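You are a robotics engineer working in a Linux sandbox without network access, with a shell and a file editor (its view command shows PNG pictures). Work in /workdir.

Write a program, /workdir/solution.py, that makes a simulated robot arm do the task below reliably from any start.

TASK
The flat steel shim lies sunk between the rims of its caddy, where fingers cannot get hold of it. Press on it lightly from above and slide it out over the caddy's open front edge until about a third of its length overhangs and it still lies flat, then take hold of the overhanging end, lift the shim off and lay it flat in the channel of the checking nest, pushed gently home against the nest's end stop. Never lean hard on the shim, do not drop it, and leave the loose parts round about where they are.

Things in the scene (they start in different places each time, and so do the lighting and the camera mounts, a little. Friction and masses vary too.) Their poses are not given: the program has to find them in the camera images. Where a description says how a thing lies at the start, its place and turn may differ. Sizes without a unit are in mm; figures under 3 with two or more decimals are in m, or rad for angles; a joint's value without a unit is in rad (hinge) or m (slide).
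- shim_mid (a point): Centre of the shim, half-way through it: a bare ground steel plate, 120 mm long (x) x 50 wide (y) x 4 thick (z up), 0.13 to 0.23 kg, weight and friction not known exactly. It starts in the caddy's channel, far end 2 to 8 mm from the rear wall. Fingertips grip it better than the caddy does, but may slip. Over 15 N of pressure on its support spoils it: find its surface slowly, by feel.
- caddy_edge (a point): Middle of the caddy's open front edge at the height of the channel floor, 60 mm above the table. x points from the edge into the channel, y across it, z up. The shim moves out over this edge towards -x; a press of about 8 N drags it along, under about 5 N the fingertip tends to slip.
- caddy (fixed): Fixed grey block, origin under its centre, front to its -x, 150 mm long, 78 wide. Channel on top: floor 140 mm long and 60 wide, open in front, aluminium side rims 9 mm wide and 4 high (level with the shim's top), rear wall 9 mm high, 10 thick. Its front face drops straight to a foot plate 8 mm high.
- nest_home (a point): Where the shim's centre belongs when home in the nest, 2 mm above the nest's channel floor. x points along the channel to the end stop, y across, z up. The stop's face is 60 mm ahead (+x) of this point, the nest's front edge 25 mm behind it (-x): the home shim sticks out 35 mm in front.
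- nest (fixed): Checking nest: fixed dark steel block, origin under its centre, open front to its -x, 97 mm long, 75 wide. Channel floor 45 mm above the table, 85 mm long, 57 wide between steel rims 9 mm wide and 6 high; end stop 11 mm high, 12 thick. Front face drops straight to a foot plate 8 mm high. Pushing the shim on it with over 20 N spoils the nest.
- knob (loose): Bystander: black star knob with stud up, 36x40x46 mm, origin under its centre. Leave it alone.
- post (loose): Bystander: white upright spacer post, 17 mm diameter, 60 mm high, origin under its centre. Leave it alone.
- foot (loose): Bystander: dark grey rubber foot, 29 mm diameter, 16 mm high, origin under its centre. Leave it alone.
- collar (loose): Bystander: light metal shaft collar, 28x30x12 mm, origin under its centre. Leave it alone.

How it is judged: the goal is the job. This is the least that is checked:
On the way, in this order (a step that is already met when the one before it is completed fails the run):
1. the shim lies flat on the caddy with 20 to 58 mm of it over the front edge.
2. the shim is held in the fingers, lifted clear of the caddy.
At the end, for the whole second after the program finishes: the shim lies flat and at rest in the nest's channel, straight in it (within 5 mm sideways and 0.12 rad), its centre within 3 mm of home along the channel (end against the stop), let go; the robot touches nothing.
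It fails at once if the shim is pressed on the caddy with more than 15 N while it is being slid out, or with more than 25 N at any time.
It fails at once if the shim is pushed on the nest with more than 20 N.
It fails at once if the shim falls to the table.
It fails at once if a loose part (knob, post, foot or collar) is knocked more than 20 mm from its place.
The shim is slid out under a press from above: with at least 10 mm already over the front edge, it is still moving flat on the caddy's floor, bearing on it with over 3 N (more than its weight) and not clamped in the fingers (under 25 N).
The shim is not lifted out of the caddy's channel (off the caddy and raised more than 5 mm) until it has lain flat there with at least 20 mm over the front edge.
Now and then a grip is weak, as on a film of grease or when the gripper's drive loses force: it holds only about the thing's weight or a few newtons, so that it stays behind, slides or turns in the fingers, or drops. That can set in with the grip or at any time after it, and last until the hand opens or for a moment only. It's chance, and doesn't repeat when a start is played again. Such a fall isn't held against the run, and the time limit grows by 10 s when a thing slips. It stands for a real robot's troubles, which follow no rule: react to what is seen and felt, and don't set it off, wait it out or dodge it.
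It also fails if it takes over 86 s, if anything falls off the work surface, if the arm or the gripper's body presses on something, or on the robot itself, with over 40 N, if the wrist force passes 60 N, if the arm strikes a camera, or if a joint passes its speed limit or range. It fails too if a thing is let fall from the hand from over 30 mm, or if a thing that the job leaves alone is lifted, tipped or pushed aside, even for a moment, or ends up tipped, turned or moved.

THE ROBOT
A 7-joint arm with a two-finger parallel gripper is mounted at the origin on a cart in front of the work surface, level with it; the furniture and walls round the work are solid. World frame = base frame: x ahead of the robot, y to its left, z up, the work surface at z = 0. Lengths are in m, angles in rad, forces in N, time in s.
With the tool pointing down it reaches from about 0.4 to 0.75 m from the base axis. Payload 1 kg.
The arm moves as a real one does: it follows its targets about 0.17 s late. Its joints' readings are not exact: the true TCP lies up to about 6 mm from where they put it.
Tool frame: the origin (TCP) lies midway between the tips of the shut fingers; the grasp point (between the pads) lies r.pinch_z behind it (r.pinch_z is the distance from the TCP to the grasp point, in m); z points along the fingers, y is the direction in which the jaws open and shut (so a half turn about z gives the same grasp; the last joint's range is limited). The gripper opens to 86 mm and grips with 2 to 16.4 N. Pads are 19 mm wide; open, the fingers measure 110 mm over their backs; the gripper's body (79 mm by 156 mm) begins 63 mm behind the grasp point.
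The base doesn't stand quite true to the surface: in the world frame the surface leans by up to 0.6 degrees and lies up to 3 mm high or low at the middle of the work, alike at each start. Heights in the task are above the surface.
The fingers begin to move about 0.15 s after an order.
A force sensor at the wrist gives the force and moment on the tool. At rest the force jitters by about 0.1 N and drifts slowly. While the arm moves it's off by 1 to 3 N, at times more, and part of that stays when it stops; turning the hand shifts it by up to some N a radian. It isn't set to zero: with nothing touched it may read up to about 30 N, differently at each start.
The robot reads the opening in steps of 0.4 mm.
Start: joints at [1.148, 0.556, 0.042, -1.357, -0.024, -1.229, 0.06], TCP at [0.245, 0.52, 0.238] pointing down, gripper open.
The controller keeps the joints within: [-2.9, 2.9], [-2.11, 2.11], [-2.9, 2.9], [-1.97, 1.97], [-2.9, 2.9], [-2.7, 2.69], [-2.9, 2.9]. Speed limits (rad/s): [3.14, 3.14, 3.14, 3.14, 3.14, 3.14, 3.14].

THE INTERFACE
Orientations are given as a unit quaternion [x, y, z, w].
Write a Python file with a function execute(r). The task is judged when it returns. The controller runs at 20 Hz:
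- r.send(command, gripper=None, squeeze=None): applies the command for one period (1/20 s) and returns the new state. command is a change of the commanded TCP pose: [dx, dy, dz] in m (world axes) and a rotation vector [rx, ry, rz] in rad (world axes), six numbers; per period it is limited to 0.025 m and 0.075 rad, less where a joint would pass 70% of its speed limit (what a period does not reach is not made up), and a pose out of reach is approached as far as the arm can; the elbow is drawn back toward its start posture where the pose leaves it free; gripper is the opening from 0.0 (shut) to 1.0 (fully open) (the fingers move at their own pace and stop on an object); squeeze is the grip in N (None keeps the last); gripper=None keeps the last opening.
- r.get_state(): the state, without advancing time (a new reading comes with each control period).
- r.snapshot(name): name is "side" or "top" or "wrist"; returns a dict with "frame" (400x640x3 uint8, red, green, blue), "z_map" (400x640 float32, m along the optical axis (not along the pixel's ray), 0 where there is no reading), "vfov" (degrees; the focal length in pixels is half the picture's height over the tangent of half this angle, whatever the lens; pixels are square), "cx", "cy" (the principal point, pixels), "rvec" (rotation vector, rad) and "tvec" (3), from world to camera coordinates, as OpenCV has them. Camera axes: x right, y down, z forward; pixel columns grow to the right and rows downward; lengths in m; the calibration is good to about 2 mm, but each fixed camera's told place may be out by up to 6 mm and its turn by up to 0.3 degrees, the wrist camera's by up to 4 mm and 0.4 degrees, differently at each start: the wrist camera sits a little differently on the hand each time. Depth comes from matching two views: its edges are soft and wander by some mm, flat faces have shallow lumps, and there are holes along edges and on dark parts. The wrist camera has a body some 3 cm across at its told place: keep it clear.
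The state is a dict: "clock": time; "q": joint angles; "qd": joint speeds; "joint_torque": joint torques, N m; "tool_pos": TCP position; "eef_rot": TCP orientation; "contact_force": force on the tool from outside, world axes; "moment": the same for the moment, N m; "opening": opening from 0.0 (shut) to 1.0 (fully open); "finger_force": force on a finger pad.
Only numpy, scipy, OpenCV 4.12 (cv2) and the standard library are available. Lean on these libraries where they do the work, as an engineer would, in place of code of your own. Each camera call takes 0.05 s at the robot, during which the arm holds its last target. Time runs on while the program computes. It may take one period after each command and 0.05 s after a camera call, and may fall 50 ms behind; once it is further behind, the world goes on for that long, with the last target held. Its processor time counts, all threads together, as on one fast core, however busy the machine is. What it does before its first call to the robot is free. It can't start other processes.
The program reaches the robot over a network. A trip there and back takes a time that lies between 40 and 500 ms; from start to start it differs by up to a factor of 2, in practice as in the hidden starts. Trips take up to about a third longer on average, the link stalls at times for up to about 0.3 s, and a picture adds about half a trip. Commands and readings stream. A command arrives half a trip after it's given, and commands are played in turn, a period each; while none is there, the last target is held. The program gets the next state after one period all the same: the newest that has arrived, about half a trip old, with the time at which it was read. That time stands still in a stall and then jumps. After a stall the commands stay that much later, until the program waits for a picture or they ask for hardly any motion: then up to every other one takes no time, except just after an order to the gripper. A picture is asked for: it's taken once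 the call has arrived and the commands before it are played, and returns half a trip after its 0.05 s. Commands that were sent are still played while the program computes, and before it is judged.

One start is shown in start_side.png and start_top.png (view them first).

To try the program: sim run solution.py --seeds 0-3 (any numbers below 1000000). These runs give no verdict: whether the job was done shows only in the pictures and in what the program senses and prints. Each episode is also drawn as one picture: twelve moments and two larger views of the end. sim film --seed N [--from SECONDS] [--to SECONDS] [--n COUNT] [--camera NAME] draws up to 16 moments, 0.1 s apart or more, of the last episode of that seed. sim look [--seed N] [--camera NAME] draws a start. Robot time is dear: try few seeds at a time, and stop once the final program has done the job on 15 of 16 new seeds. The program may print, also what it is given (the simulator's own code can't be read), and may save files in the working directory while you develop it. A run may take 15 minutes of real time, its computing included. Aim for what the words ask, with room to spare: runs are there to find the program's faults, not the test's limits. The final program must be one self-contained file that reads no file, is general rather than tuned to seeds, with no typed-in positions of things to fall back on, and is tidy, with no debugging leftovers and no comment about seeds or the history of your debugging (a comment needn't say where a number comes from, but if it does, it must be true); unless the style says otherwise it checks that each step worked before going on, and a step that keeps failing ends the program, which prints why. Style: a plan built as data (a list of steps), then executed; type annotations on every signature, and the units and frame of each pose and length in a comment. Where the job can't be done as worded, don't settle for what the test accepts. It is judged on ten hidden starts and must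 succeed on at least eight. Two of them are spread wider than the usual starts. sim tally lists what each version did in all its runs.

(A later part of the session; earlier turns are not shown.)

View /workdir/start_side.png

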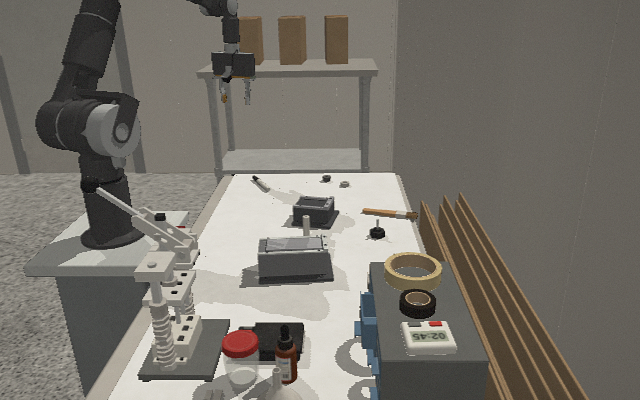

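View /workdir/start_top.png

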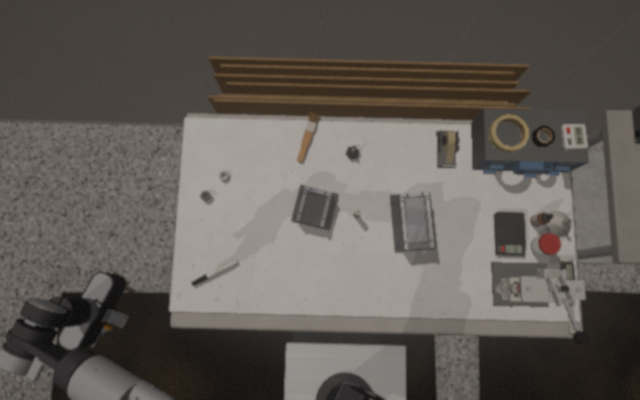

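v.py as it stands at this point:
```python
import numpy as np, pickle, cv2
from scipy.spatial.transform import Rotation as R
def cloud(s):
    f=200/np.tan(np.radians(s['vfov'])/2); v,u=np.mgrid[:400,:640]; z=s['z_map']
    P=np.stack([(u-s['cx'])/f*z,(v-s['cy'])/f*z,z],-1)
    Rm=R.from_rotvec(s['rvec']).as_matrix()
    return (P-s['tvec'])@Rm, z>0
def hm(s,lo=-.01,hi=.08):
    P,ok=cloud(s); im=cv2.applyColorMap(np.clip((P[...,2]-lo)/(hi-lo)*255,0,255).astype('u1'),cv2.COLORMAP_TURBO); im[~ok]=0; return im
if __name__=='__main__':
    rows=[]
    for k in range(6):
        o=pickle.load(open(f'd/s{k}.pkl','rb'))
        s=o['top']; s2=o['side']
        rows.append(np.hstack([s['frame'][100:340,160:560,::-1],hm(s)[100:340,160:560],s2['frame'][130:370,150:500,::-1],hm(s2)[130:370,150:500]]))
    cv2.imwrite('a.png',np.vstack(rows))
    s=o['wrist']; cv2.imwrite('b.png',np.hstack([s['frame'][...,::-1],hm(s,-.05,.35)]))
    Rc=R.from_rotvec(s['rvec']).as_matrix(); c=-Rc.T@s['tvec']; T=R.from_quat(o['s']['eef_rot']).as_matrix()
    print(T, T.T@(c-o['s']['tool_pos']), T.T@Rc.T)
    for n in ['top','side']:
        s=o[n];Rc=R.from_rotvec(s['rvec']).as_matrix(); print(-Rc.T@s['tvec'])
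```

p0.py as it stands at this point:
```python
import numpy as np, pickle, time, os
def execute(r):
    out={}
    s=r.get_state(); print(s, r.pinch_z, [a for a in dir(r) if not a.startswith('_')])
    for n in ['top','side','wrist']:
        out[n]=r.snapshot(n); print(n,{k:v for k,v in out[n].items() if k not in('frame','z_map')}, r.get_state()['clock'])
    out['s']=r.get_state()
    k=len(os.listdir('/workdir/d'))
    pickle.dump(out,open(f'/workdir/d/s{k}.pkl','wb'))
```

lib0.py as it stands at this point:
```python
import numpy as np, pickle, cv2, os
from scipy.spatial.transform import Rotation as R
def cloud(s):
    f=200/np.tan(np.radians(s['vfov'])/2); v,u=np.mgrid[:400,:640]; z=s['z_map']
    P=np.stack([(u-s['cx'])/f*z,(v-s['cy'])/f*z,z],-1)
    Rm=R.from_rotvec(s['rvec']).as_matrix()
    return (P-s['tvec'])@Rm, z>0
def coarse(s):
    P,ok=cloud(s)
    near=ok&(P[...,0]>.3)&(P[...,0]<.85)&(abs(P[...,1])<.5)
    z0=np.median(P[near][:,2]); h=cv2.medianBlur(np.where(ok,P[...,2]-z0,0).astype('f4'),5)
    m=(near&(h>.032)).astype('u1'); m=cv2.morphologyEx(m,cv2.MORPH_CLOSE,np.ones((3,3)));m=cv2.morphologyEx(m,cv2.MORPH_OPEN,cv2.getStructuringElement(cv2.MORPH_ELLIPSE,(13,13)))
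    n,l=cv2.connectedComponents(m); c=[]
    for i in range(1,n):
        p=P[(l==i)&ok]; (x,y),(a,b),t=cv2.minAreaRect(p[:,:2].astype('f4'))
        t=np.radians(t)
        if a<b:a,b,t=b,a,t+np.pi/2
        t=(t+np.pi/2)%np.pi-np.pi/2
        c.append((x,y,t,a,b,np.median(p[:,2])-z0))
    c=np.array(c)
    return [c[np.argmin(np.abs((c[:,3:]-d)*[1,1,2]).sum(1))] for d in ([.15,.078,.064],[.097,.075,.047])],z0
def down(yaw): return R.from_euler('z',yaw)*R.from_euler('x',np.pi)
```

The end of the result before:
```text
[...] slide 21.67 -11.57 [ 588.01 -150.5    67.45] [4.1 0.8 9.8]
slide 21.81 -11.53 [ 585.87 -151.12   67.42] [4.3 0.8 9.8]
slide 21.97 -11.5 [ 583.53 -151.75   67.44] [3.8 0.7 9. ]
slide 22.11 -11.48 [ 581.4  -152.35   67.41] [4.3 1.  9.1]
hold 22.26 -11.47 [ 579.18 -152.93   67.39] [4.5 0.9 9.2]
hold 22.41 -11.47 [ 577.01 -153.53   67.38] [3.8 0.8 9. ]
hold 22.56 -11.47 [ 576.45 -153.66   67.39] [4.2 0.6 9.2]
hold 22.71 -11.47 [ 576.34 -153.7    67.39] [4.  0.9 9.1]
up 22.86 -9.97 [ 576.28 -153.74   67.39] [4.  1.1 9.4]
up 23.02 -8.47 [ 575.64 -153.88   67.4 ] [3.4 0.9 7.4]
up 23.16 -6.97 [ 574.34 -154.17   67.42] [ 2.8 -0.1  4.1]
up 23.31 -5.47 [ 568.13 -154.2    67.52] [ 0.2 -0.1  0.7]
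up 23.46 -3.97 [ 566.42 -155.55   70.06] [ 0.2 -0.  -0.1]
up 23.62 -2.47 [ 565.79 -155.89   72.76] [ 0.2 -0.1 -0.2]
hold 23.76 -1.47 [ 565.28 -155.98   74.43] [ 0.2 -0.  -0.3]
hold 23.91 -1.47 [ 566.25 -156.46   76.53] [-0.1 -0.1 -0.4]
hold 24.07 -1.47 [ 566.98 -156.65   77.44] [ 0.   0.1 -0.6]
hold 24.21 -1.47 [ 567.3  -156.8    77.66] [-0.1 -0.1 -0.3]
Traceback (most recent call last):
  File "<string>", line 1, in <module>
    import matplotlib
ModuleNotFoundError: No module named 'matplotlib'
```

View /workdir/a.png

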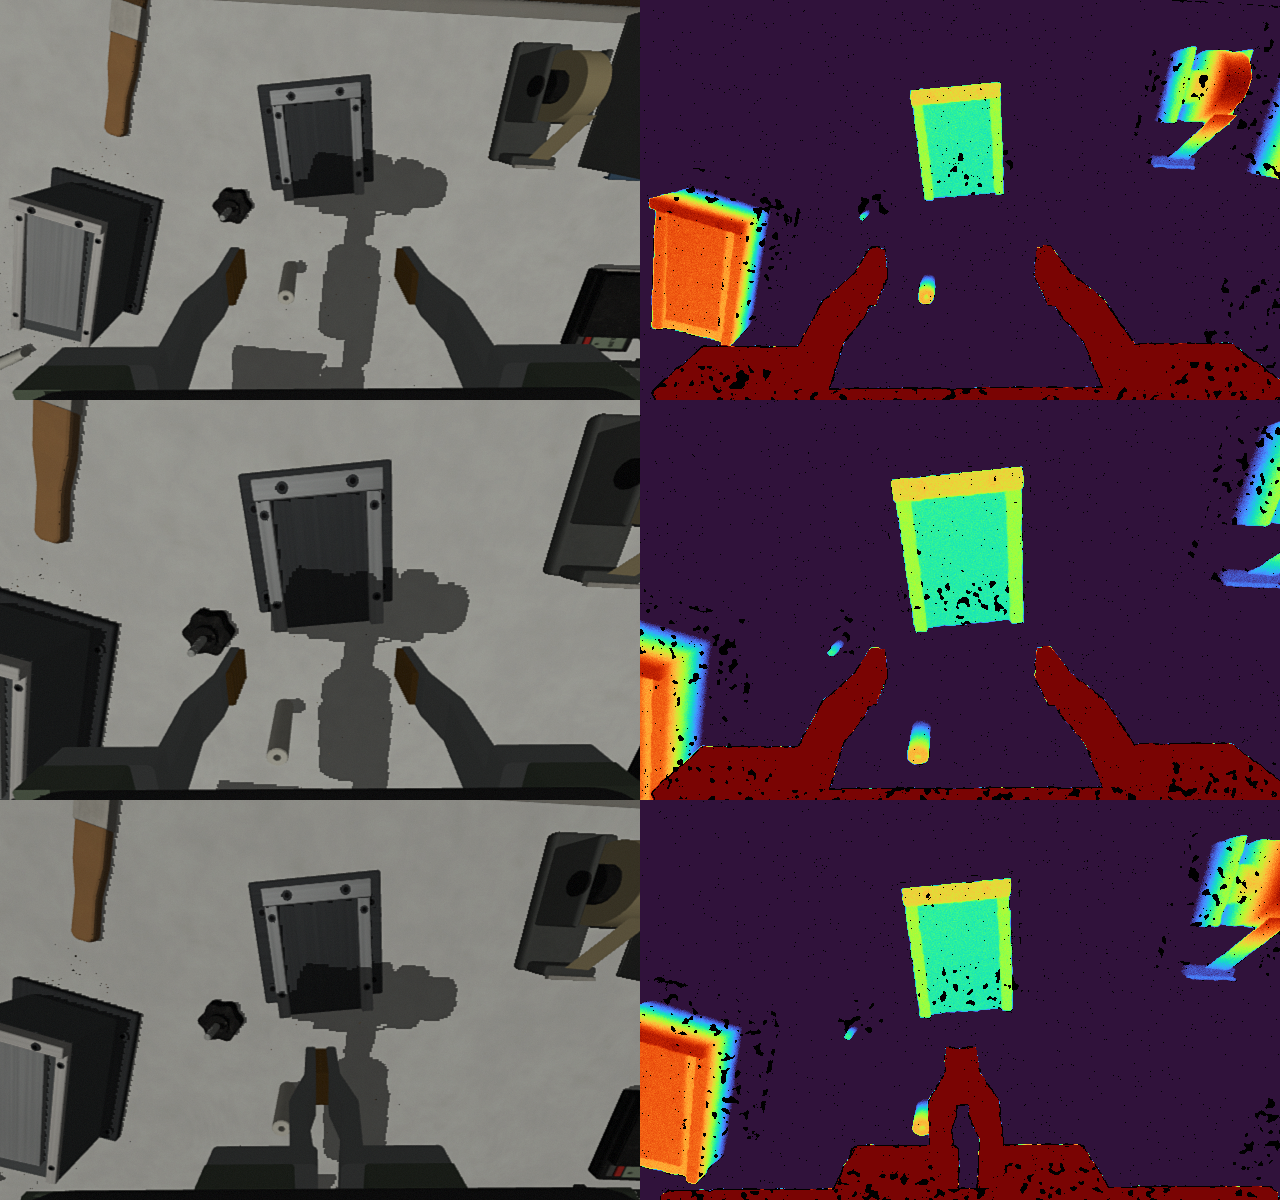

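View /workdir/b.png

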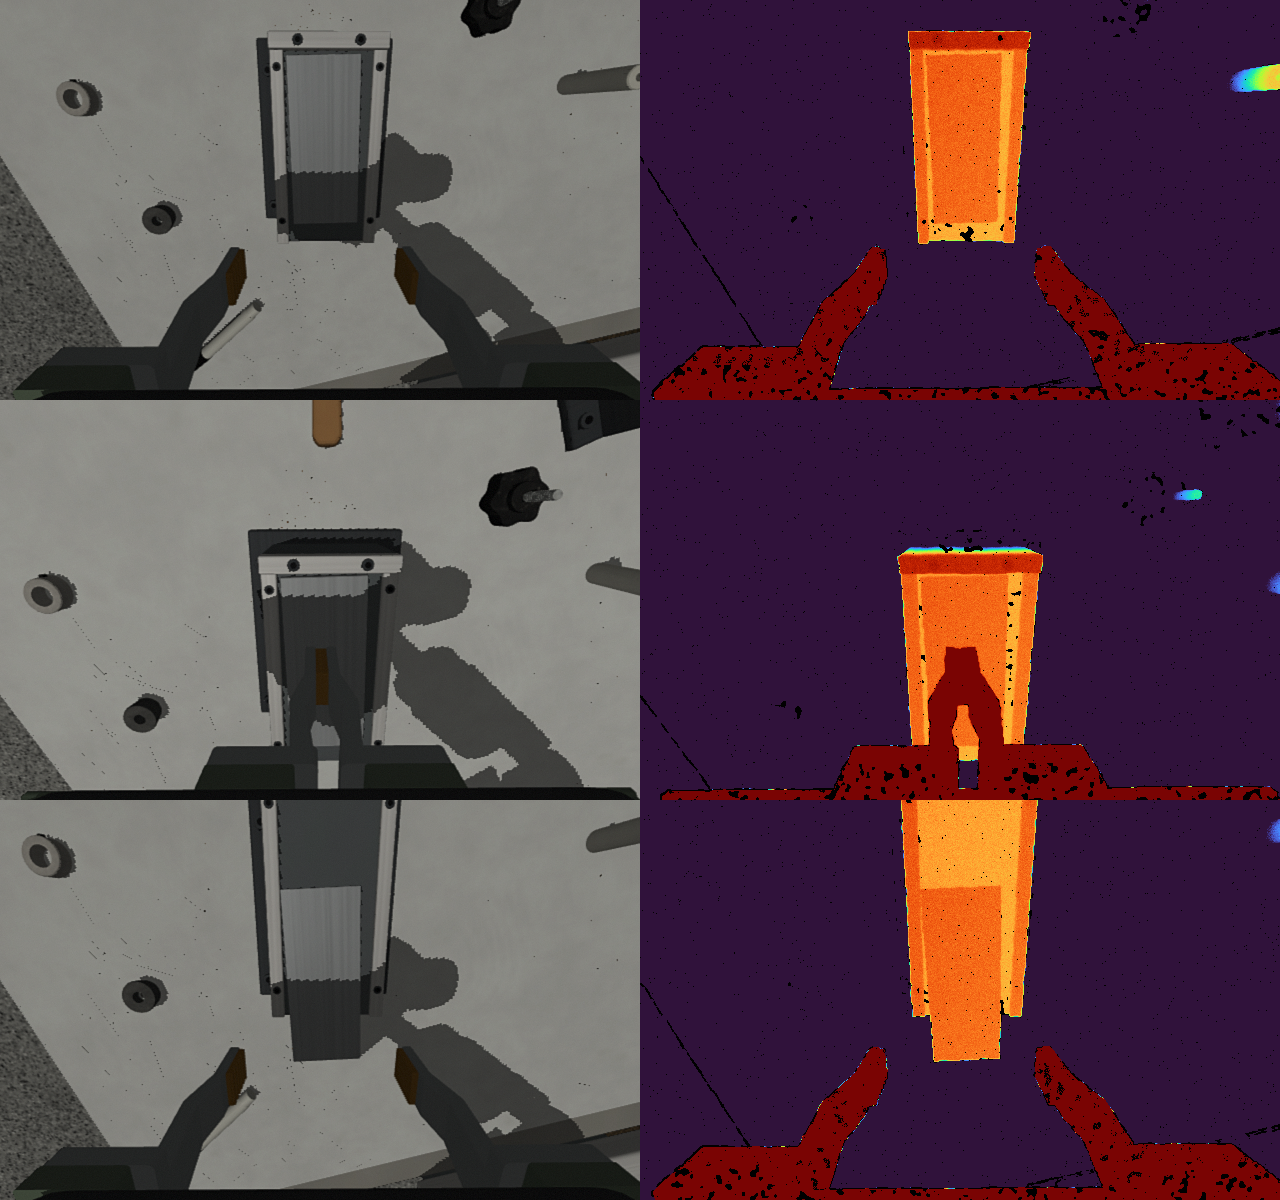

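```bash
cd /workdir; cat > v2.py <<'E'
from v import *
np.set_printoptions(linewidth=200,suppress=True)
o=pickle.load(open('d/p6.pkl','rb'))
L=[l for l in o['log'] if l[0] in('z','desc','hold','press','slide','up')]
q0=L[0][2]['q'];R0=R.from_quat(L[0][2]['eef_rot']);t0=L[0][2]['joint_torque'];print(q0)
for i,(t,c,s) in enumerate(L):
    if i%8==0 or (t=='slide' and s['clock']<19.9): print(t,round(s['clock'],2),np.round((s['q']-q0)*1e3,1),np.round((R.from_quat(s['eef_rot'])*R0.inv()).as_rotvec()*1e3),np.round(s['joint_torque']-t0,1)[[1,3,5]],np.round(s['contact_force']-o['f0'],1))
# fingers in tool frame
ims=[]
for fn in ['d/p6.pkl','d/p7.pkl']:
  o=pickle.load(open(fn,'rb'))
  for t,s,st in o['shots']:
    P,ok=cloud(s); T=R.from_quat(st['eef_rot']).as_matrix(); Q=(P-st['tool_pos'])@T*1e3
    Rc=R.from_rotvec(s['rvec']).as_matrix(); c=-Rc.T@s['tvec']
    tb=ok&(P[...,2]<.02)&(P[...,2]>-.02); A=np.c_[P[tb][:,:2]-c[:2],np.ones(tb.sum())]; 
    for _ in range(3):
        k=np.linalg.lstsq(A,P[tb][:,2],rcond=None)[0] if _==0 else np.linalg.lstsq(A[w],P[tb][:,2][w],rcond=None)[0]; w=abs(A@k-P[tb][:,2])<.002
    m=ok&(Q[...,2]>-22)&(Q[...,2]<8)&(abs(Q[...,0])<25)&(abs(Q[...,1])<65)
    print(t,np.round(T.T@(c-st['tool_pos'])*1e3,1),'plane',np.round(k*1e3,1),[np.round(np.percentile(Q[m&(Q[...,1]*g>0)],[1,99],axis=0).T.ravel(),1) for g in(1,-1)])
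    if t=='nest_hi':
      im=np.zeros((500,1500,3),'u1'); q=Q[ok&(Q[...,2]<10)]
      for a,off in((0,250),(1,950)):
        u=(q[:,a]*5+off).astype(int);v=(q[:,2]*5+420).astype(int);g=(u>=0)&(u<1500)&(v>=0)&(v<500)&((a==1)|(u<500)); im[v[g],u[g]]=255
        cv2.circle(im,(off,420),3,(0,0,255),-1)
      ims.append(im)
cv2.imwrite('a.png',np.vstack(ims))
E
python3 v2.py
```

View /workdir/a.png

View /workdir/pics/film_8_0.png

```text
[ 0.38689227  0.72666926 -0.03215525 -1.57155248  0.02849974 -0.84369759  0.64504892]
z 13.63 [0. 0. 0. 0. 0. 0. 0.] [0. 0. 0.] [0. 0. 0.] [-0.1 -0.  -0. ]
desc 14.04 [-1.9  0.   3.1 -0.  -2.8  0.5  2.3] [ 0. -0. -0.] [-6.5 -3.6 -0. ] [-0.1  0.2 -0. ]
desc 14.44 [-4.   0.   6.5 -4.5 -5.7  4.4  4.7] [-0.  0. -0.] [-5.6 -3.2 -0.1] [ 0.  -0.  -0.1]
desc 14.83 [-5.9 -0.   9.5 -7.  -8.2  8.9  6.7] [ 1. -2. -0.] [ 3.2 -3.3  0.1] [-0.2 -0.1 -0.1]
desc 15.23 [ -7.5   4.   12.1  -9.2 -10.5  13.4   8.5] [ 0.  0. -0.] [ 4.7 -3.4  0. ] [ 0.1 -0.3  0. ]
desc 15.64 [ -8.9   7.   14.3 -11.1 -12.4  17.9  10. ] [-0.  0. -0.] [ 4.6 -3.4 -0.1] [ 0.3 -0.3 -0.1]
desc 16.04 [-10.1   9.5  16.2 -13.  -14.   22.3  11.4] [-0.  1. -0.] [ 4.6 -3.3  0.1] [ 0.2 -0.1  0.1]
desc 16.4 [-10.9  11.4  17.6 -14.1 -15.3  25.5  12.3] [-0.  0. -0.] [ 5.5 -3.7  0.1] [-0.7 -0.1  1.7]
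hold 16.83 [-11.3  11.3  18.5 -14.4 -16.5  25.6  13.3] [-0.  0.  0.] [ 8.4 -4.3  0.8] [-2.6  0.1  8.3]
hold 17.24 [-12.   11.2  19.6 -14.6 -17.6  25.5  14.2] [-1.  0.  0.] [ 7.8 -4.4  0.8] [-2.7  0.1  9.4]
press 17.63 [-12.5  11.1  20.6 -14.7 -18.5  25.3  14.9] [-1.  1.  0.] [ 7.1 -4.4  0.8] [-2.9  0.1  9.9]
press 18.04 [-13.   11.   21.4 -14.8 -19.3  25.1  15.6] [-1.  1.  0.] [ 6.1 -4.5  0.9] [-3.1  0.  10.6]
press 18.43 [-13.5  10.9  22.1 -14.9 -20.   24.9  16.2] [-1.  1.  0.] [ 5.1 -4.6  0.6] [-3.4 -0.  11.1]
slide 18.78 [-13.8  10.8  22.6 -14.9 -20.6  24.7  16.6] [-1.  1.  0.] [ 4.1 -4.5  0.6] [-3.4  0.1 11.5]
slide 18.84 [-13.9  10.8  22.8 -14.9 -20.7  24.7  16.7] [-1.  1.  0.] [ 3.9 -4.6  0.4] [-3.6 -0.  11.3]
slide 18.89 [-13.9  10.8  22.8 -15.  -20.7  24.8  16.8] [-1.  1.  0.] [ 2.7 -4.7  0.5] [-3.3  0.1 11.8]
slide 18.94 [-13.8  10.7  22.8 -15.3 -20.8  25.2  17. ] [-1.  1. -0.] [ 1.  -4.9  0.7] [-3.   0.  12.3]
slide 18.98 [-13.8  10.5  22.8 -15.6 -20.8  25.7  17.3] [-1.  1. -0.] [-0.4 -5.3  0.9] [-2.7  0.2 12.9]
slide 19.04 [-13.8  10.2  22.7 -16.5 -20.9  27.   17.7] [-1. -0. -1.] [-2.9 -5.7  0.8] [-2.8  0.4 14.5]
slide 19.09 [-13.7   9.8  22.7 -17.2 -21.   28.1  18.2] [-1. -1. -1.] [-5.1 -6.3  0.7] [-2.7  0.4 16.1]
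slide 19.14 [-13.6   9.5  22.7 -18.  -21.1  29.2  18.6] [-0. -2. -1.] [-7.3 -6.6  0.6] [-2.7  0.8 17.9]
slide 19.19 [-13.5   9.1  22.7 -18.9 -21.2  30.5  19.1] [-0. -2. -2.] [-7.1 -7.1  0.7] [-2.6  1.1 19.2]
slide 19.23 [-13.4   8.6  22.6 -20.1 -21.3  32.3  19.5] [ 0. -3. -2.] [-6.8 -7.2  0.4] [-2.   1.2 18.4]
slide 19.29 [-12.8   7.8  22.4 -22.  -22.   35.1  20.2] [ 0. -5. -2.] [-7.1 -7.3  0.1] [-0.9  0.2 17. ]
slide 19.34 [-12.5   7.1  22.1 -23.6 -22.4  37.5  20.8] [ 0. -7. -2.] [-7.5 -7.5  0. ] [-0.   0.  15.9]
slide 19.38 [-12.1   6.5  22.  -25.  -22.9  39.5  21.3] [ 0. -8. -2.] [-7.9 -7.4 -0.1] [ 0.7 -0.3 15.2]
slide 19.43 [-11.7   5.8  21.8 -26.7 -23.4  41.9  21.9] [  0. -10.  -2.] [-8.2 -7.6 -0.5] [ 1.8 -0.7 14.2]
slide 19.49 [-11.2   5.   21.5 -28.6 -23.9  44.7  22.6] [  0. -11.  -2.] [-8.7 -7.8 -0.6] [ 3.2 -1.4 13. ]
slide 19.54 [-10.7   4.3  21.3 -30.2 -24.5  47.1  23.3] [  0. -13.  -2.] [-9.2 -8.  -1. ] [ 4.1 -1.9 12.1]
slide 19.59 [-10.3   3.6  21.1 -31.8 -24.8  49.4  24. ] [  1. -14.  -2.] [-9.4 -8.1 -1.1] [ 5.1 -1.9 11.1]
slide 19.63 [ -9.8   2.9  21.2 -33.2 -24.6  50.2  24.4] [  1. -14.  -2.] [-9.6 -8.2 -1. ] [ 4.8 -1.4 11.4]
slide 19.68 [ -8.6   2.   21.2 -35.3 -24.7  50.8  24.9] [  1. -14.  -1.] [-9.4 -8.  -0.9] [ 4.4 -1.7 11.3]
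slide 19.74 [ -7.2   0.9  21.3 -37.7 -24.6  51.8  25.5] [  1. -14.  -1.] [-9.2 -8.  -1. ] [ 4.3 -2.  11.5]
slide 19.79 [ -6.2  -0.   21.2 -39.6 -24.6  52.9  26.2] [  1. -14.  -0.] [-9.5 -8.  -1. ] [ 4.4 -1.8 11.2]
slide 19.84 [ -5.2  -0.9  21.2 -41.7 -24.6  53.9  26.7] [  1. -13.   0.] [-9.5 -8.  -1. ] [ 4.4 -2.1 10.9]
slide 19.89 [ -4.1  -1.8  21.2 -43.6 -24.6  54.8  27.3] [  0. -13.   1.] [-9.4 -8.  -0.9] [ 4.2 -2.1 11.1]
slide 20.04 [ -0.5  -4.4  20.3 -49.5 -24.2  58.2  29. ] [  0. -14.   2.] [-9.6 -7.9 -1. ] [ 4.4 -1.5 10.7]
slide 20.44 [  8.8 -11.3  17.6 -65.3 -22.4  66.3  33.7] [ -0. -13.   3.] [-9.7 -7.9 -1. ] [ 4.7 -1.2 10.2]
slide 20.84 [ 18.1 -18.   14.6 -80.7 -19.3  74.3  38.3] [ -0. -12.   3.] [-9.6 -7.8 -1. ] [ 4.4 -1.4 10. ]
slide 21.24 [ 27.6 -24.7  11.4 -95.9 -16.2  82.2  43. ] [ -0. -12.   3.] [-9.6 -7.6 -1. ] [ 4.5 -1.3  9.8]
slide 21.64 [  37.2  -31.2    8.1 -110.9  -13.    90.1   47.6] [ -0. -11.   3.] [-9.6 -7.5 -1. ] [ 4.2 -0.9  8.9]
slide 22.04 [  47.1  -37.5    4.8 -125.6   -9.8   97.9   52.4] [ -0. -11.   3.] [-9.4 -7.4 -1. ] [ 3.9 -1.2  9.2]
slide 22.44 [  57.1  -43.8    1.4 -140.1   -6.5  105.6   57.2] [ -0. -10.   3.] [-9.4 -7.5 -0.7] [ 4.  -1.   8.7]
hold 22.84 [  64.2  -47.9   -1.2 -149.6   -4.1  110.6   60.2] [ -0. -10.   3.] [-9.1 -7.4 -0.9] [ 4.2 -1.3  8.5]
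up 23.24 [  64.8  -48.1   -1.8 -150.    -3.   110.7   60.1] [ -0. -10.   2.] [-10.1  -7.   -1.5] [ 3.6 -1.1  7.6]
up 23.64 [  71.5  -55.5   -3.7 -156.6    5.9   95.4   60.2] [-1.  6.  1.] [-14.7  -2.8  -1.5] [ 0.1  0.1 -0.4]
hold 24.04 [  74.4  -65.9   -7.7 -156.5    7.2   84.9   60.2] [-2.  5. -0.] [-14.    2.5  -1.4] [-0.3  0.1 -0.6]
hold 24.44 [  74.6  -68.8   -8.4 -151.3    7.1   81.2   60.2] [-1.  1. -1.] [-14.    2.2  -1.4] [ 0.1 -0.2 -0. ]
nest_hi [  78.4   -1.6 -145.6] plane [9.1 8.  6.7] [array([-16.7,   8.1,  44. ,  57.6, -21.8,   5.8]), array([-17.5,   7.9, -63. , -40.2, -21.9,   3.4])]
nest_lo [  78.4   -1.7 -145.9] plane [9.1 8.1 6.6] [array([-16.2,   8.2,  43.9,  59.9, -21.8,   5.1]), array([-16.8,   8.1, -58.5, -40.4, -21.9,   3.5])]
nest_shut [  78.2   -1.7 -145. ] plane [9.  8.2 6.6] [array([-17.4,   7.9,   0. ,  13.1, -21.9,   5.1]), array([ -9.1,   7.8,  -9.3,  -0.4, -21.7,   1.7])]
caddy [  78.2   -1.7 -145.5] plane [11.4 11.6  6.8] [array([-21. ,   8.2,  44. ,  57.1, -21.7,   4.3]), array([-21. ,   7.8, -57.1, -40.3, -21.8,   3. ])]
caddy_shut [  78.3   -1.6 -145.6] plane [11.5 10.9  7. ] [array([-22.1,  23.7,   0.2,  25.9, -21.7,   8. ]), array([-22.1,  24. , -30.6,  -0.3, -21.6,   8. ])]
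slid [  78.4   -1.7 -145.6] plane [11.3 11.9  6.7] [array([-18.3,   8.2,  43.8,  55.3, -21.8,   2.8]), array([-17.7,   8. , -60.8, -40.3, -21.9,   4.5])]
nest_hi [  78.3   -1.7 -145.6] plane [9.  8.3 5.8] [array([-18.1,   8.6,  39.8,  61.2, -21.9,   4.3]), array([-18.8,   8.4, -58.2, -44.4, -21.8,   4. ])]
nest_lo [  78.4   -1.7 -145.6] plane [9.1 8.1 5.9] [array([-17.3,   8.8,  40. ,  55.9, -21.8,   2.3]), array([-16.7,   8.6, -58.7, -44.5, -21.9,   6. ])]
nest_shut [  78.3   -1.7 -145.6] plane [9.1 8.2 5.8] [array([-15.2,   8.5,   0. ,  13.4, -21.9,   2.7]), array([-19.3,   8.8, -14. ,  -0.3, -21.9,   3.5])]
caddy [  78.7   -1.5 -145.6] plane [7.9 2.8 5.2] [array([-16.9,   9. ,  40.1,  54.9, -21.7,   3.7]), array([-17.9,   8.9, -57.1, -44.1, -21.8,   2.4])]
caddy_shut [  78.5   -2.2 -145.7] plane [7.9 3.2 5.6] [array([-22.6,   8.7,   0.2,  14.4, -21.8,   7.7]), array([-20.9,   8.8, -20. ,  -0.2, -21.9,   7.6])]
slid [  78.4   -1.8 -145.6] plane [7.9 2.8 5.1] [array([-19. ,   8.6,  39.9,  54.3, -22. ,   5.3]), array([-17.8,   8.6, -58.5, -44.3, -21.8,   5.7])]
```

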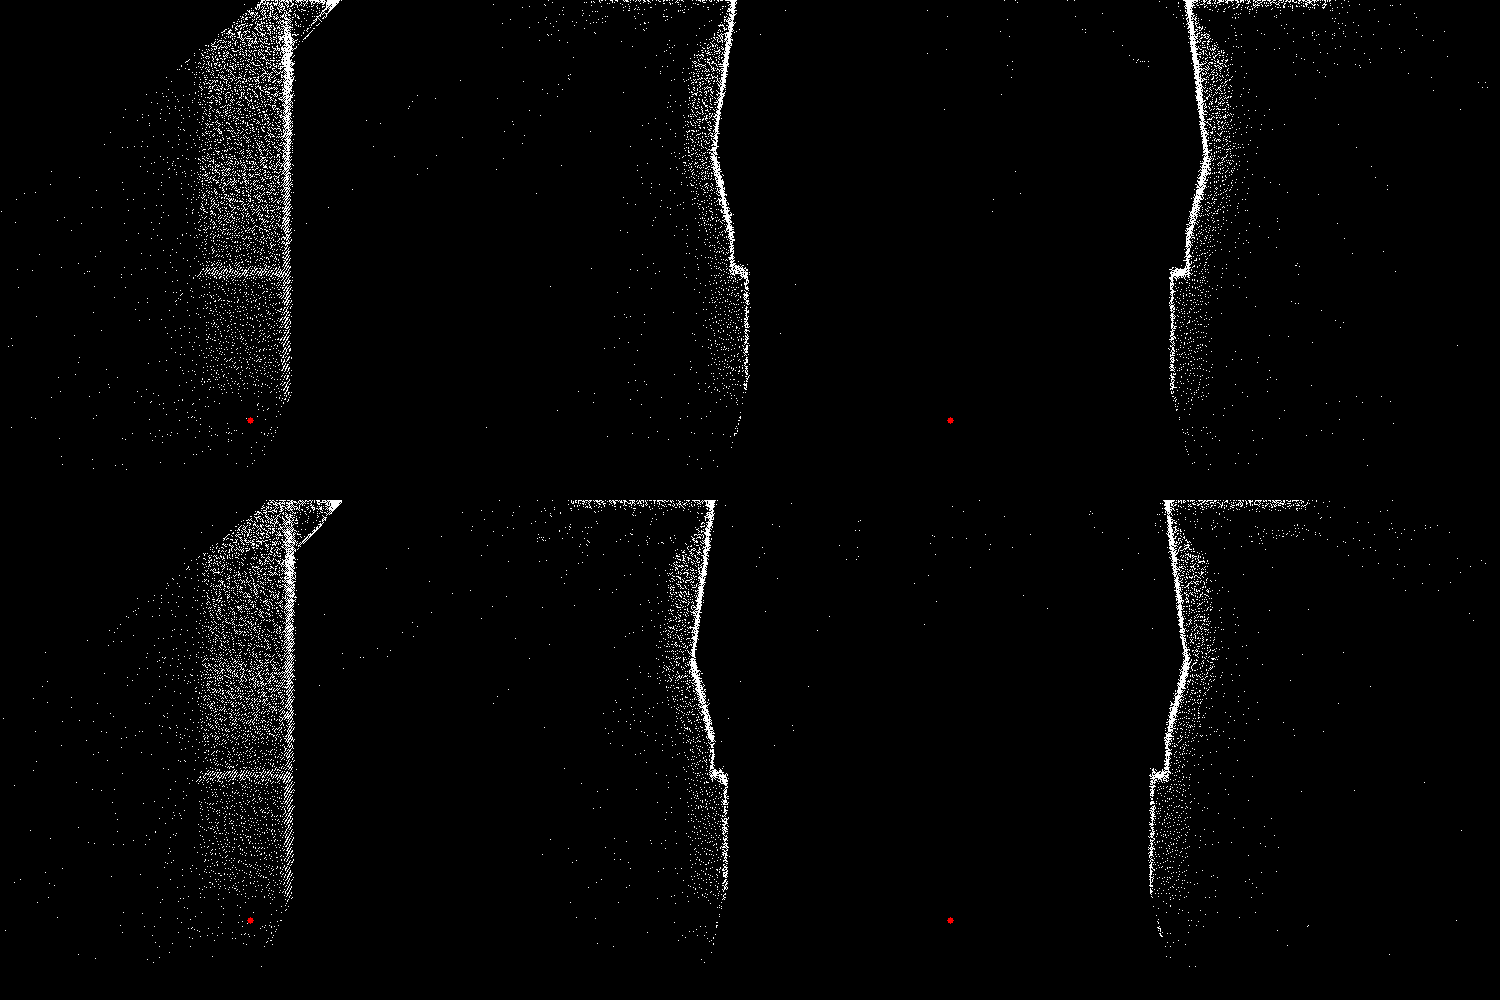

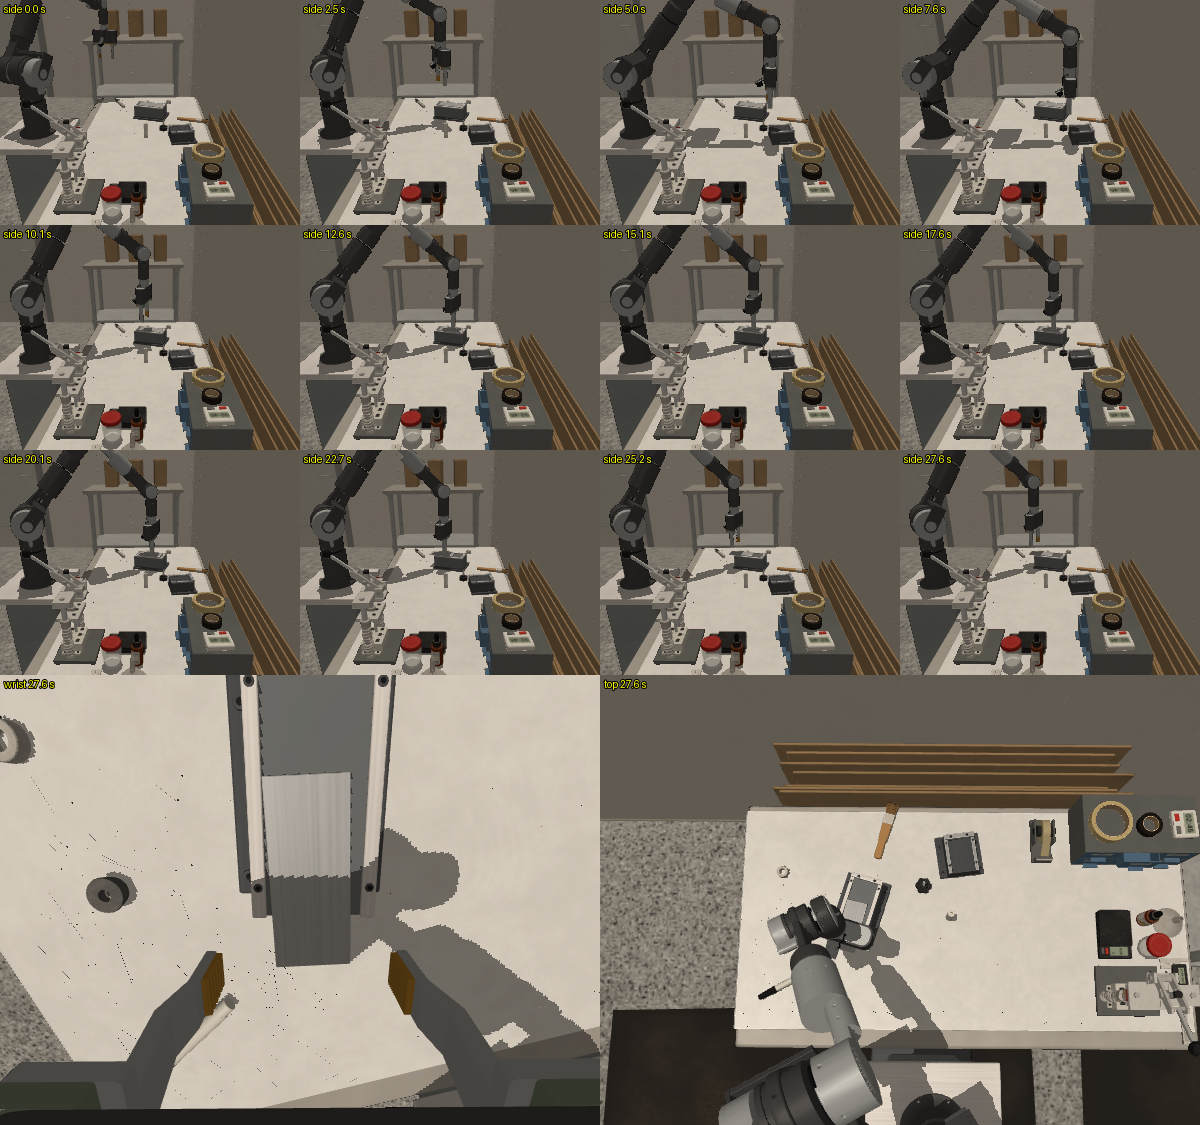

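```bash
cd /workdir; sim run p0.py --seeds 6-17 >/dev/null; cat > v3.py <<'E'
from lib0 import *
import glob
np.set_printoptions(linewidth=200,suppress=True,precision=3)
ims=[]
for fn in sorted(glob.glob('d/s*.pkl')):
    o=pickle.load(open(fn,'rb')); s=o['top']; (c,n),z0=coarse(s); P,ok=cloud(s)
    h=cv2.medianBlur(np.where(ok,P[...,2]-z0,0).astype('f4'),3)
    m=(ok&(h>.018)&(P[...,0]>.3)&(P[...,0]<.8)&(abs(P[...,1])<.33)).astype('u1')
    k,l,st,_=cv2.connectedComponentsWithStats(m); txt=''
    for i in range(1,k):
        if 8<st[i,4]<200:
            p=np.median(P[l==i],0)
            for nm,f,L in(('c',c,.075),('n',n,.0485)):
                d=R.from_euler('z',-f[2]).apply(p-[f[0],f[1],0]); d[0]+=L
                if d[0]<.03 and np.hypot(*d[:2])<.16: txt+=f' {nm}({d[0]*1e3:.0f},{d[1]*1e3:.0f},h{h[l==i].max()*1e3:.0f})'
    print(fn,c,n,txt)
    ims.append(cv2.applyColorMap(np.clip((h+.01)/.09*255,0,255).astype('u1'),cv2.COLORMAP_TURBO)[110:320,180:500])
while len(ims)%4: ims.append(ims[0]*0)
cv2.imwrite('a.png',np.vstack([np.hstack(ims[i:i+4]) for i in range(0,len(ims),4)]))
E
python3 v3.py
```

View /workdir/a.png

```text
d/s0.pkl [ 0.597 -0.129  0.087  0.157  0.086  0.062] [ 0.523  0.14  -0.22   0.099  0.078  0.045]  c(-29,114,h55)
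d/s1.pkl [ 0.522  0.182 -0.3    0.158  0.086  0.062] [ 0.658 -0.071  0.04   0.104  0.078  0.045]  n(-24,96,h29) n(-105,34,h55)
d/s10.pkl [0.556 0.262 0.179 0.164 0.084 0.063] [ 0.466 -0.073 -0.12   0.097  0.075  0.044] 
d/s11.pkl [ 0.637 -0.11  -0.191  0.167  0.085  0.062] [0.484 0.212 0.187 0.102 0.077 0.045]  c(14,125,h30) c(-84,100,h58)
d/s12.pkl [ 0.546  0.065 -0.217  0.157  0.083  0.061] [ 0.497 -0.226  0.193  0.099  0.08   0.043] 
d/s13.pkl [ 0.51  -0.271 -0.189  0.156  0.086  0.059] [ 0.66   0.262 -0.242  0.106  0.082  0.048] 
d/s14.pkl [ 0.527  0.085 -0.296  0.157  0.083  0.063] [ 0.421 -0.211 -0.237  0.099  0.079  0.044]  c(8,-139,h55)
d/s15.pkl [ 0.498 -0.239 -0.124  0.156  0.084  0.061] [ 0.66   0.259 -0.307  0.104  0.081  0.046] 
d/s16.pkl [ 0.527 -0.102  0.203  0.16   0.084  0.061] [0.514 0.086 0.135 0.099 0.075 0.045]  c(18,104,h58) n(-28,-89,h58)
d/s17.pkl [ 0.586  0.199 -0.281  0.16   0.085  0.062] [ 0.499 -0.23  -0.019  0.099  0.08   0.043] 
d/s18.pkl [ 0.562 -0.215 -0.104  0.156  0.085  0.061] [0.573 0.16  0.232 0.104 0.075 0.046] 
d/s19.pkl [ 0.511  0.108 -0.081  0.157  0.079  0.062] [ 0.55  -0.125  0.079  0.1    0.078  0.044]  n(-0,103,h54)
d/s2.pkl [ 0.612 -0.145  0.266  0.155  0.089  0.06 ] [ 0.461  0.22  -0.053  0.099  0.076  0.046] 
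d/s3.pkl [ 0.569  0.178 -0.236  0.159  0.085  0.062] [ 0.554 -0.056 -0.203  0.099  0.08   0.044]  n(-56,-3,h53)
d/s4.pkl [ 0.566  0.135 -0.251  0.163  0.085  0.062] [ 0.541 -0.182 -0.181  0.102  0.077  0.044] 
d/s5.pkl [ 0.463 -0.225 -0.151  0.158  0.086  0.061] [ 0.548  0.109 -0.3    0.098  0.08   0.045]  n(-11,-102,h55)
d/s8.pkl [ 0.587  0.27  -0.073  0.158  0.084  0.062] [ 0.664 -0.067 -0.123  0.102  0.078  0.045] 
d/s9.pkl [ 0.511 -0.169  0.17   0.159  0.09   0.06 ] [0.524 0.219 0.256 0.102 0.077 0.046]
```

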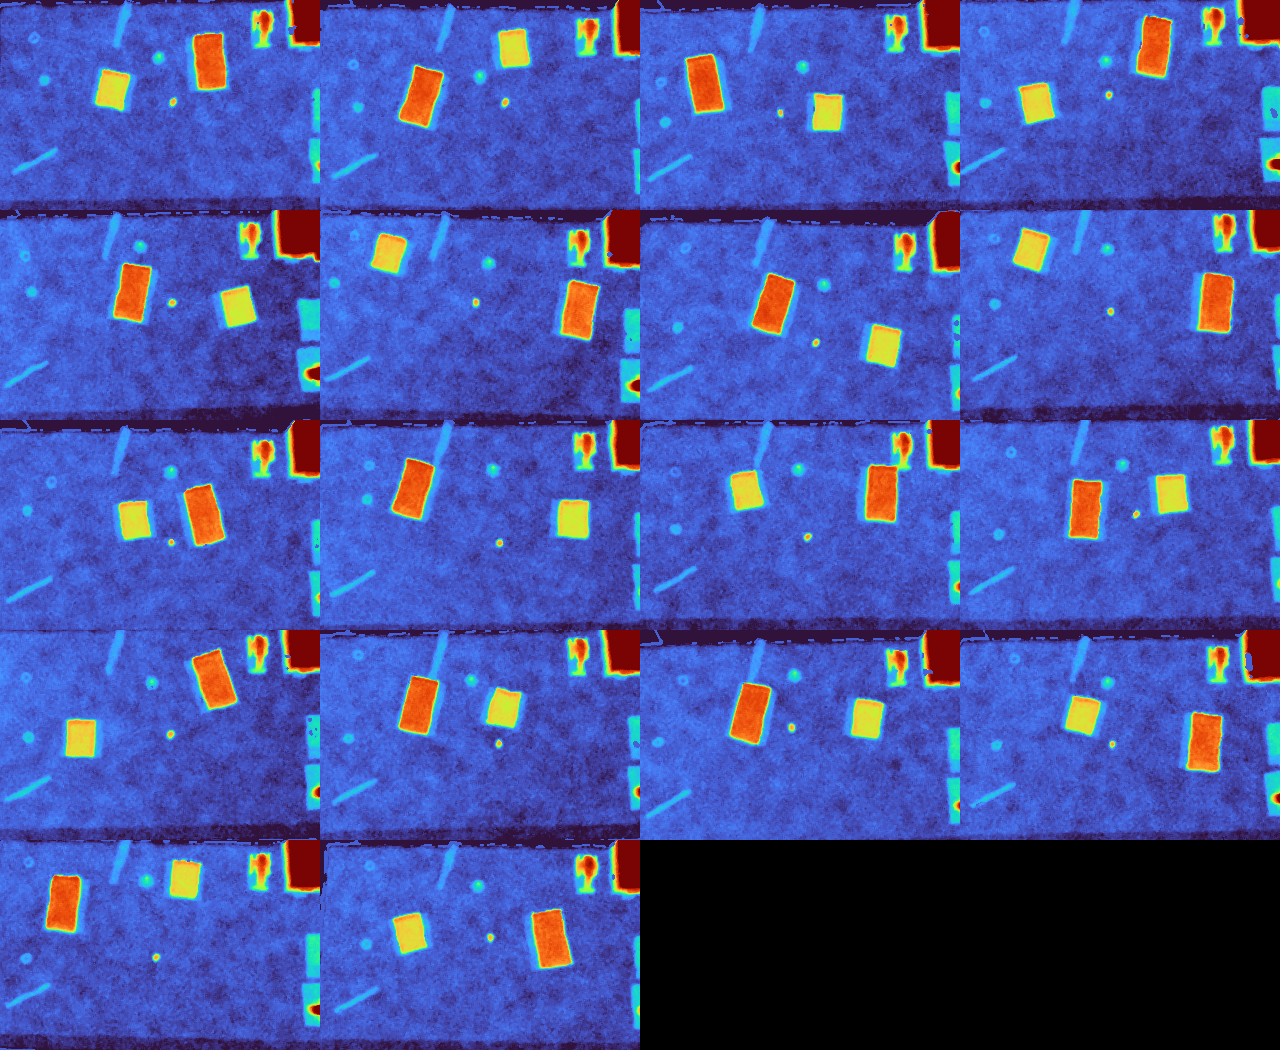

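```bash
cd /workdir; cat > v4.py <<'E'
from lib0 import *
import glob
from scipy.optimize import least_squares
np.set_printoptions(linewidth=200,suppress=True,precision=3)
S=[l[2] for fn in ['d/p6.pkl','d/p7.pkl'] for l in pickle.load(open(fn,'rb'))['log']][::5]
def fk(q,p,sg):
    T=np.eye(4)
    offs=[[0,0,0],[p[4],0,p[0]],[0,0,p[1]],[p[5],0,0],[p[6],0,p[2]],[0,0,0],[p[7],0,p[3]]]
    for i,a in enumerate('zyzyzyz'):
        M=np.eye(4);M[:3,3]=offs[i];M[:3,:3]=R.from_euler(a,q[i]*sg[i]).as_matrix();T=T@M
    return T
best=[]
for sg in [(1,1,1,-1,1,-1,1)]:
    f=least_squares(lambda p:np.concatenate([fk(s['q'],p,sg)[:3,3]-s['tool_pos'] for s in S]),[.3,.4,.4,.3,0,0,0,0]); print(f.x,np.abs(f.fun).max())
p=f.x
for q2 in np.arange(0,1,.1):
    q=[0,q2,0,-1.97,0,-(np.pi-q2-1.97),0]; print(fk(q,p,sg)[:3,3])
out=[]
for fn in sorted(glob.glob('d/s*.pkl')):
    o=pickle.load(open(fn,'rb')); s=o['wrist'];st=o['s']
    P,ok=cloud(s); Q=((P-st['tool_pos'])@R.from_quat(st['eef_rot']).as_matrix()*1e3)[ok]
    row=[]
    for g in(1,-1):
        F=Q[(Q[:,2]>-50)&(Q[:,2]<-8)&(abs(Q[:,0])<20)&(Q[:,1]*g>30)&(Q[:,1]*g<65)]
        x=np.percentile(F[:,0],80)
        pad=F[(F[:,2]>-21)&(F[:,0]<x-3)&(F[:,0]>x-14)]; y=np.median(pad[:,1])
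        fr=F[(F[:,1]-y)*g>4]; x=np.median(fr[fr[:,0]>x-2][:,0])
        face=F[(abs(F[:,1]-y)<1)]
        row+=[x,y,np.percentile(face[:,2],3),*np.percentile(face[:,0],[2,98])]
    out.append(row); print(np.round(row,1),round(row[1]-row[6],1))
print(np.mean(out,0),np.std(out,0))
E
python3 v4.py
```

```text
[ 0.256  0.524  0.357  0.336 -0.114 -0.025  0.016 -0.088] 0.030924347990197526
[0.272 0.    0.291]
[0.308 0.    0.259]
[0.34  0.    0.224]
[0.369 0.    0.186]
[0.393 0.    0.146]
[0.414 0.    0.103]
[0.43  0.    0.058]
[0.441 0.    0.012]
[ 0.448  0.    -0.035]
[ 0.45   0.    -0.083]
[  9.7  43.5 -30.2  -7.2   9.5   9.7 -41.9 -30.2  -7.6   9.4] 85.4
[  7.4  44.6 -29.8  -9.6   7.3   7.3 -40.5 -30.  -10.    7. ] 85.1
[  8.3  41.7 -29.9  -8.7   8.3   8.6 -43.7 -29.   -8.8   8.3] 85.4
[  9.8  41.8 -30.   -7.2   9.5   9.3 -43.2 -29.5  -7.8   8.9] 84.9
[  7.2  40.5 -26.8  -9.8   6.9   7.  -44.8 -26.7 -10.4   6.7] 85.3
[ 10.6  42.8 -30.9  -6.3  10.4  10.8 -42.3 -31.   -5.9  10.6] 85.1
[  6.2  44.5 -27.6 -10.7   6.    6.2 -40.8 -26.7 -11.1   6. ] 85.3
[  9.2  45.4 -30.6  -7.3   9.    9.3 -40.  -30.   -8.1   9.2] 85.4
[  7.7  44.  -29.6  -9.3   7.4   7.9 -41.  -29.5  -9.5   7.6] 85.0
[ 10.1  39.6 -31.3  -6.7   9.9  10.2 -45.4 -31.   -6.8  10. ] 85.1
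[  7.2  42.7 -30.9 -10.    7.    7.5 -42.6 -30.2  -9.7   7.3] 85.3
[ 12.   42.5 -31.8  -5.1  11.7  12.2 -42.4 -31.   -5.2  12. ] 84.9
[  8.   40.3 -29.5  -8.7   7.8   7.8 -44.9 -29.1  -9.4   7.4] 85.3
[  6.2  43.8 -28.1 -11.    6.1   6.4 -41.6 -27.5 -10.7   6.3] 85.5
[ 10.3  43.3 -25.7  -6.9   9.9  10.1 -42.  -25.5  -7.    9.7] 85.2
[ 12.2  44.1 -27.2  -4.7  11.9  12.5 -40.9 -26.9  -4.9  12.3] 85.0
[  9.5  44.3 -31.6  -7.5   9.4   9.3 -40.7 -31.4  -7.5   9. ] 85.0
[  9.4  44.8 -30.   -7.5   9.4   9.5 -40.4 -29.9  -7.8   9.1] 85.2
[  8.945  43.017 -29.538  -8.011   8.75    8.993 -42.175 -29.185  -8.227   8.705] [1.721 1.616 1.704 1.768 1.704 1.759 1.607 1.705 1.807 1.783]
```

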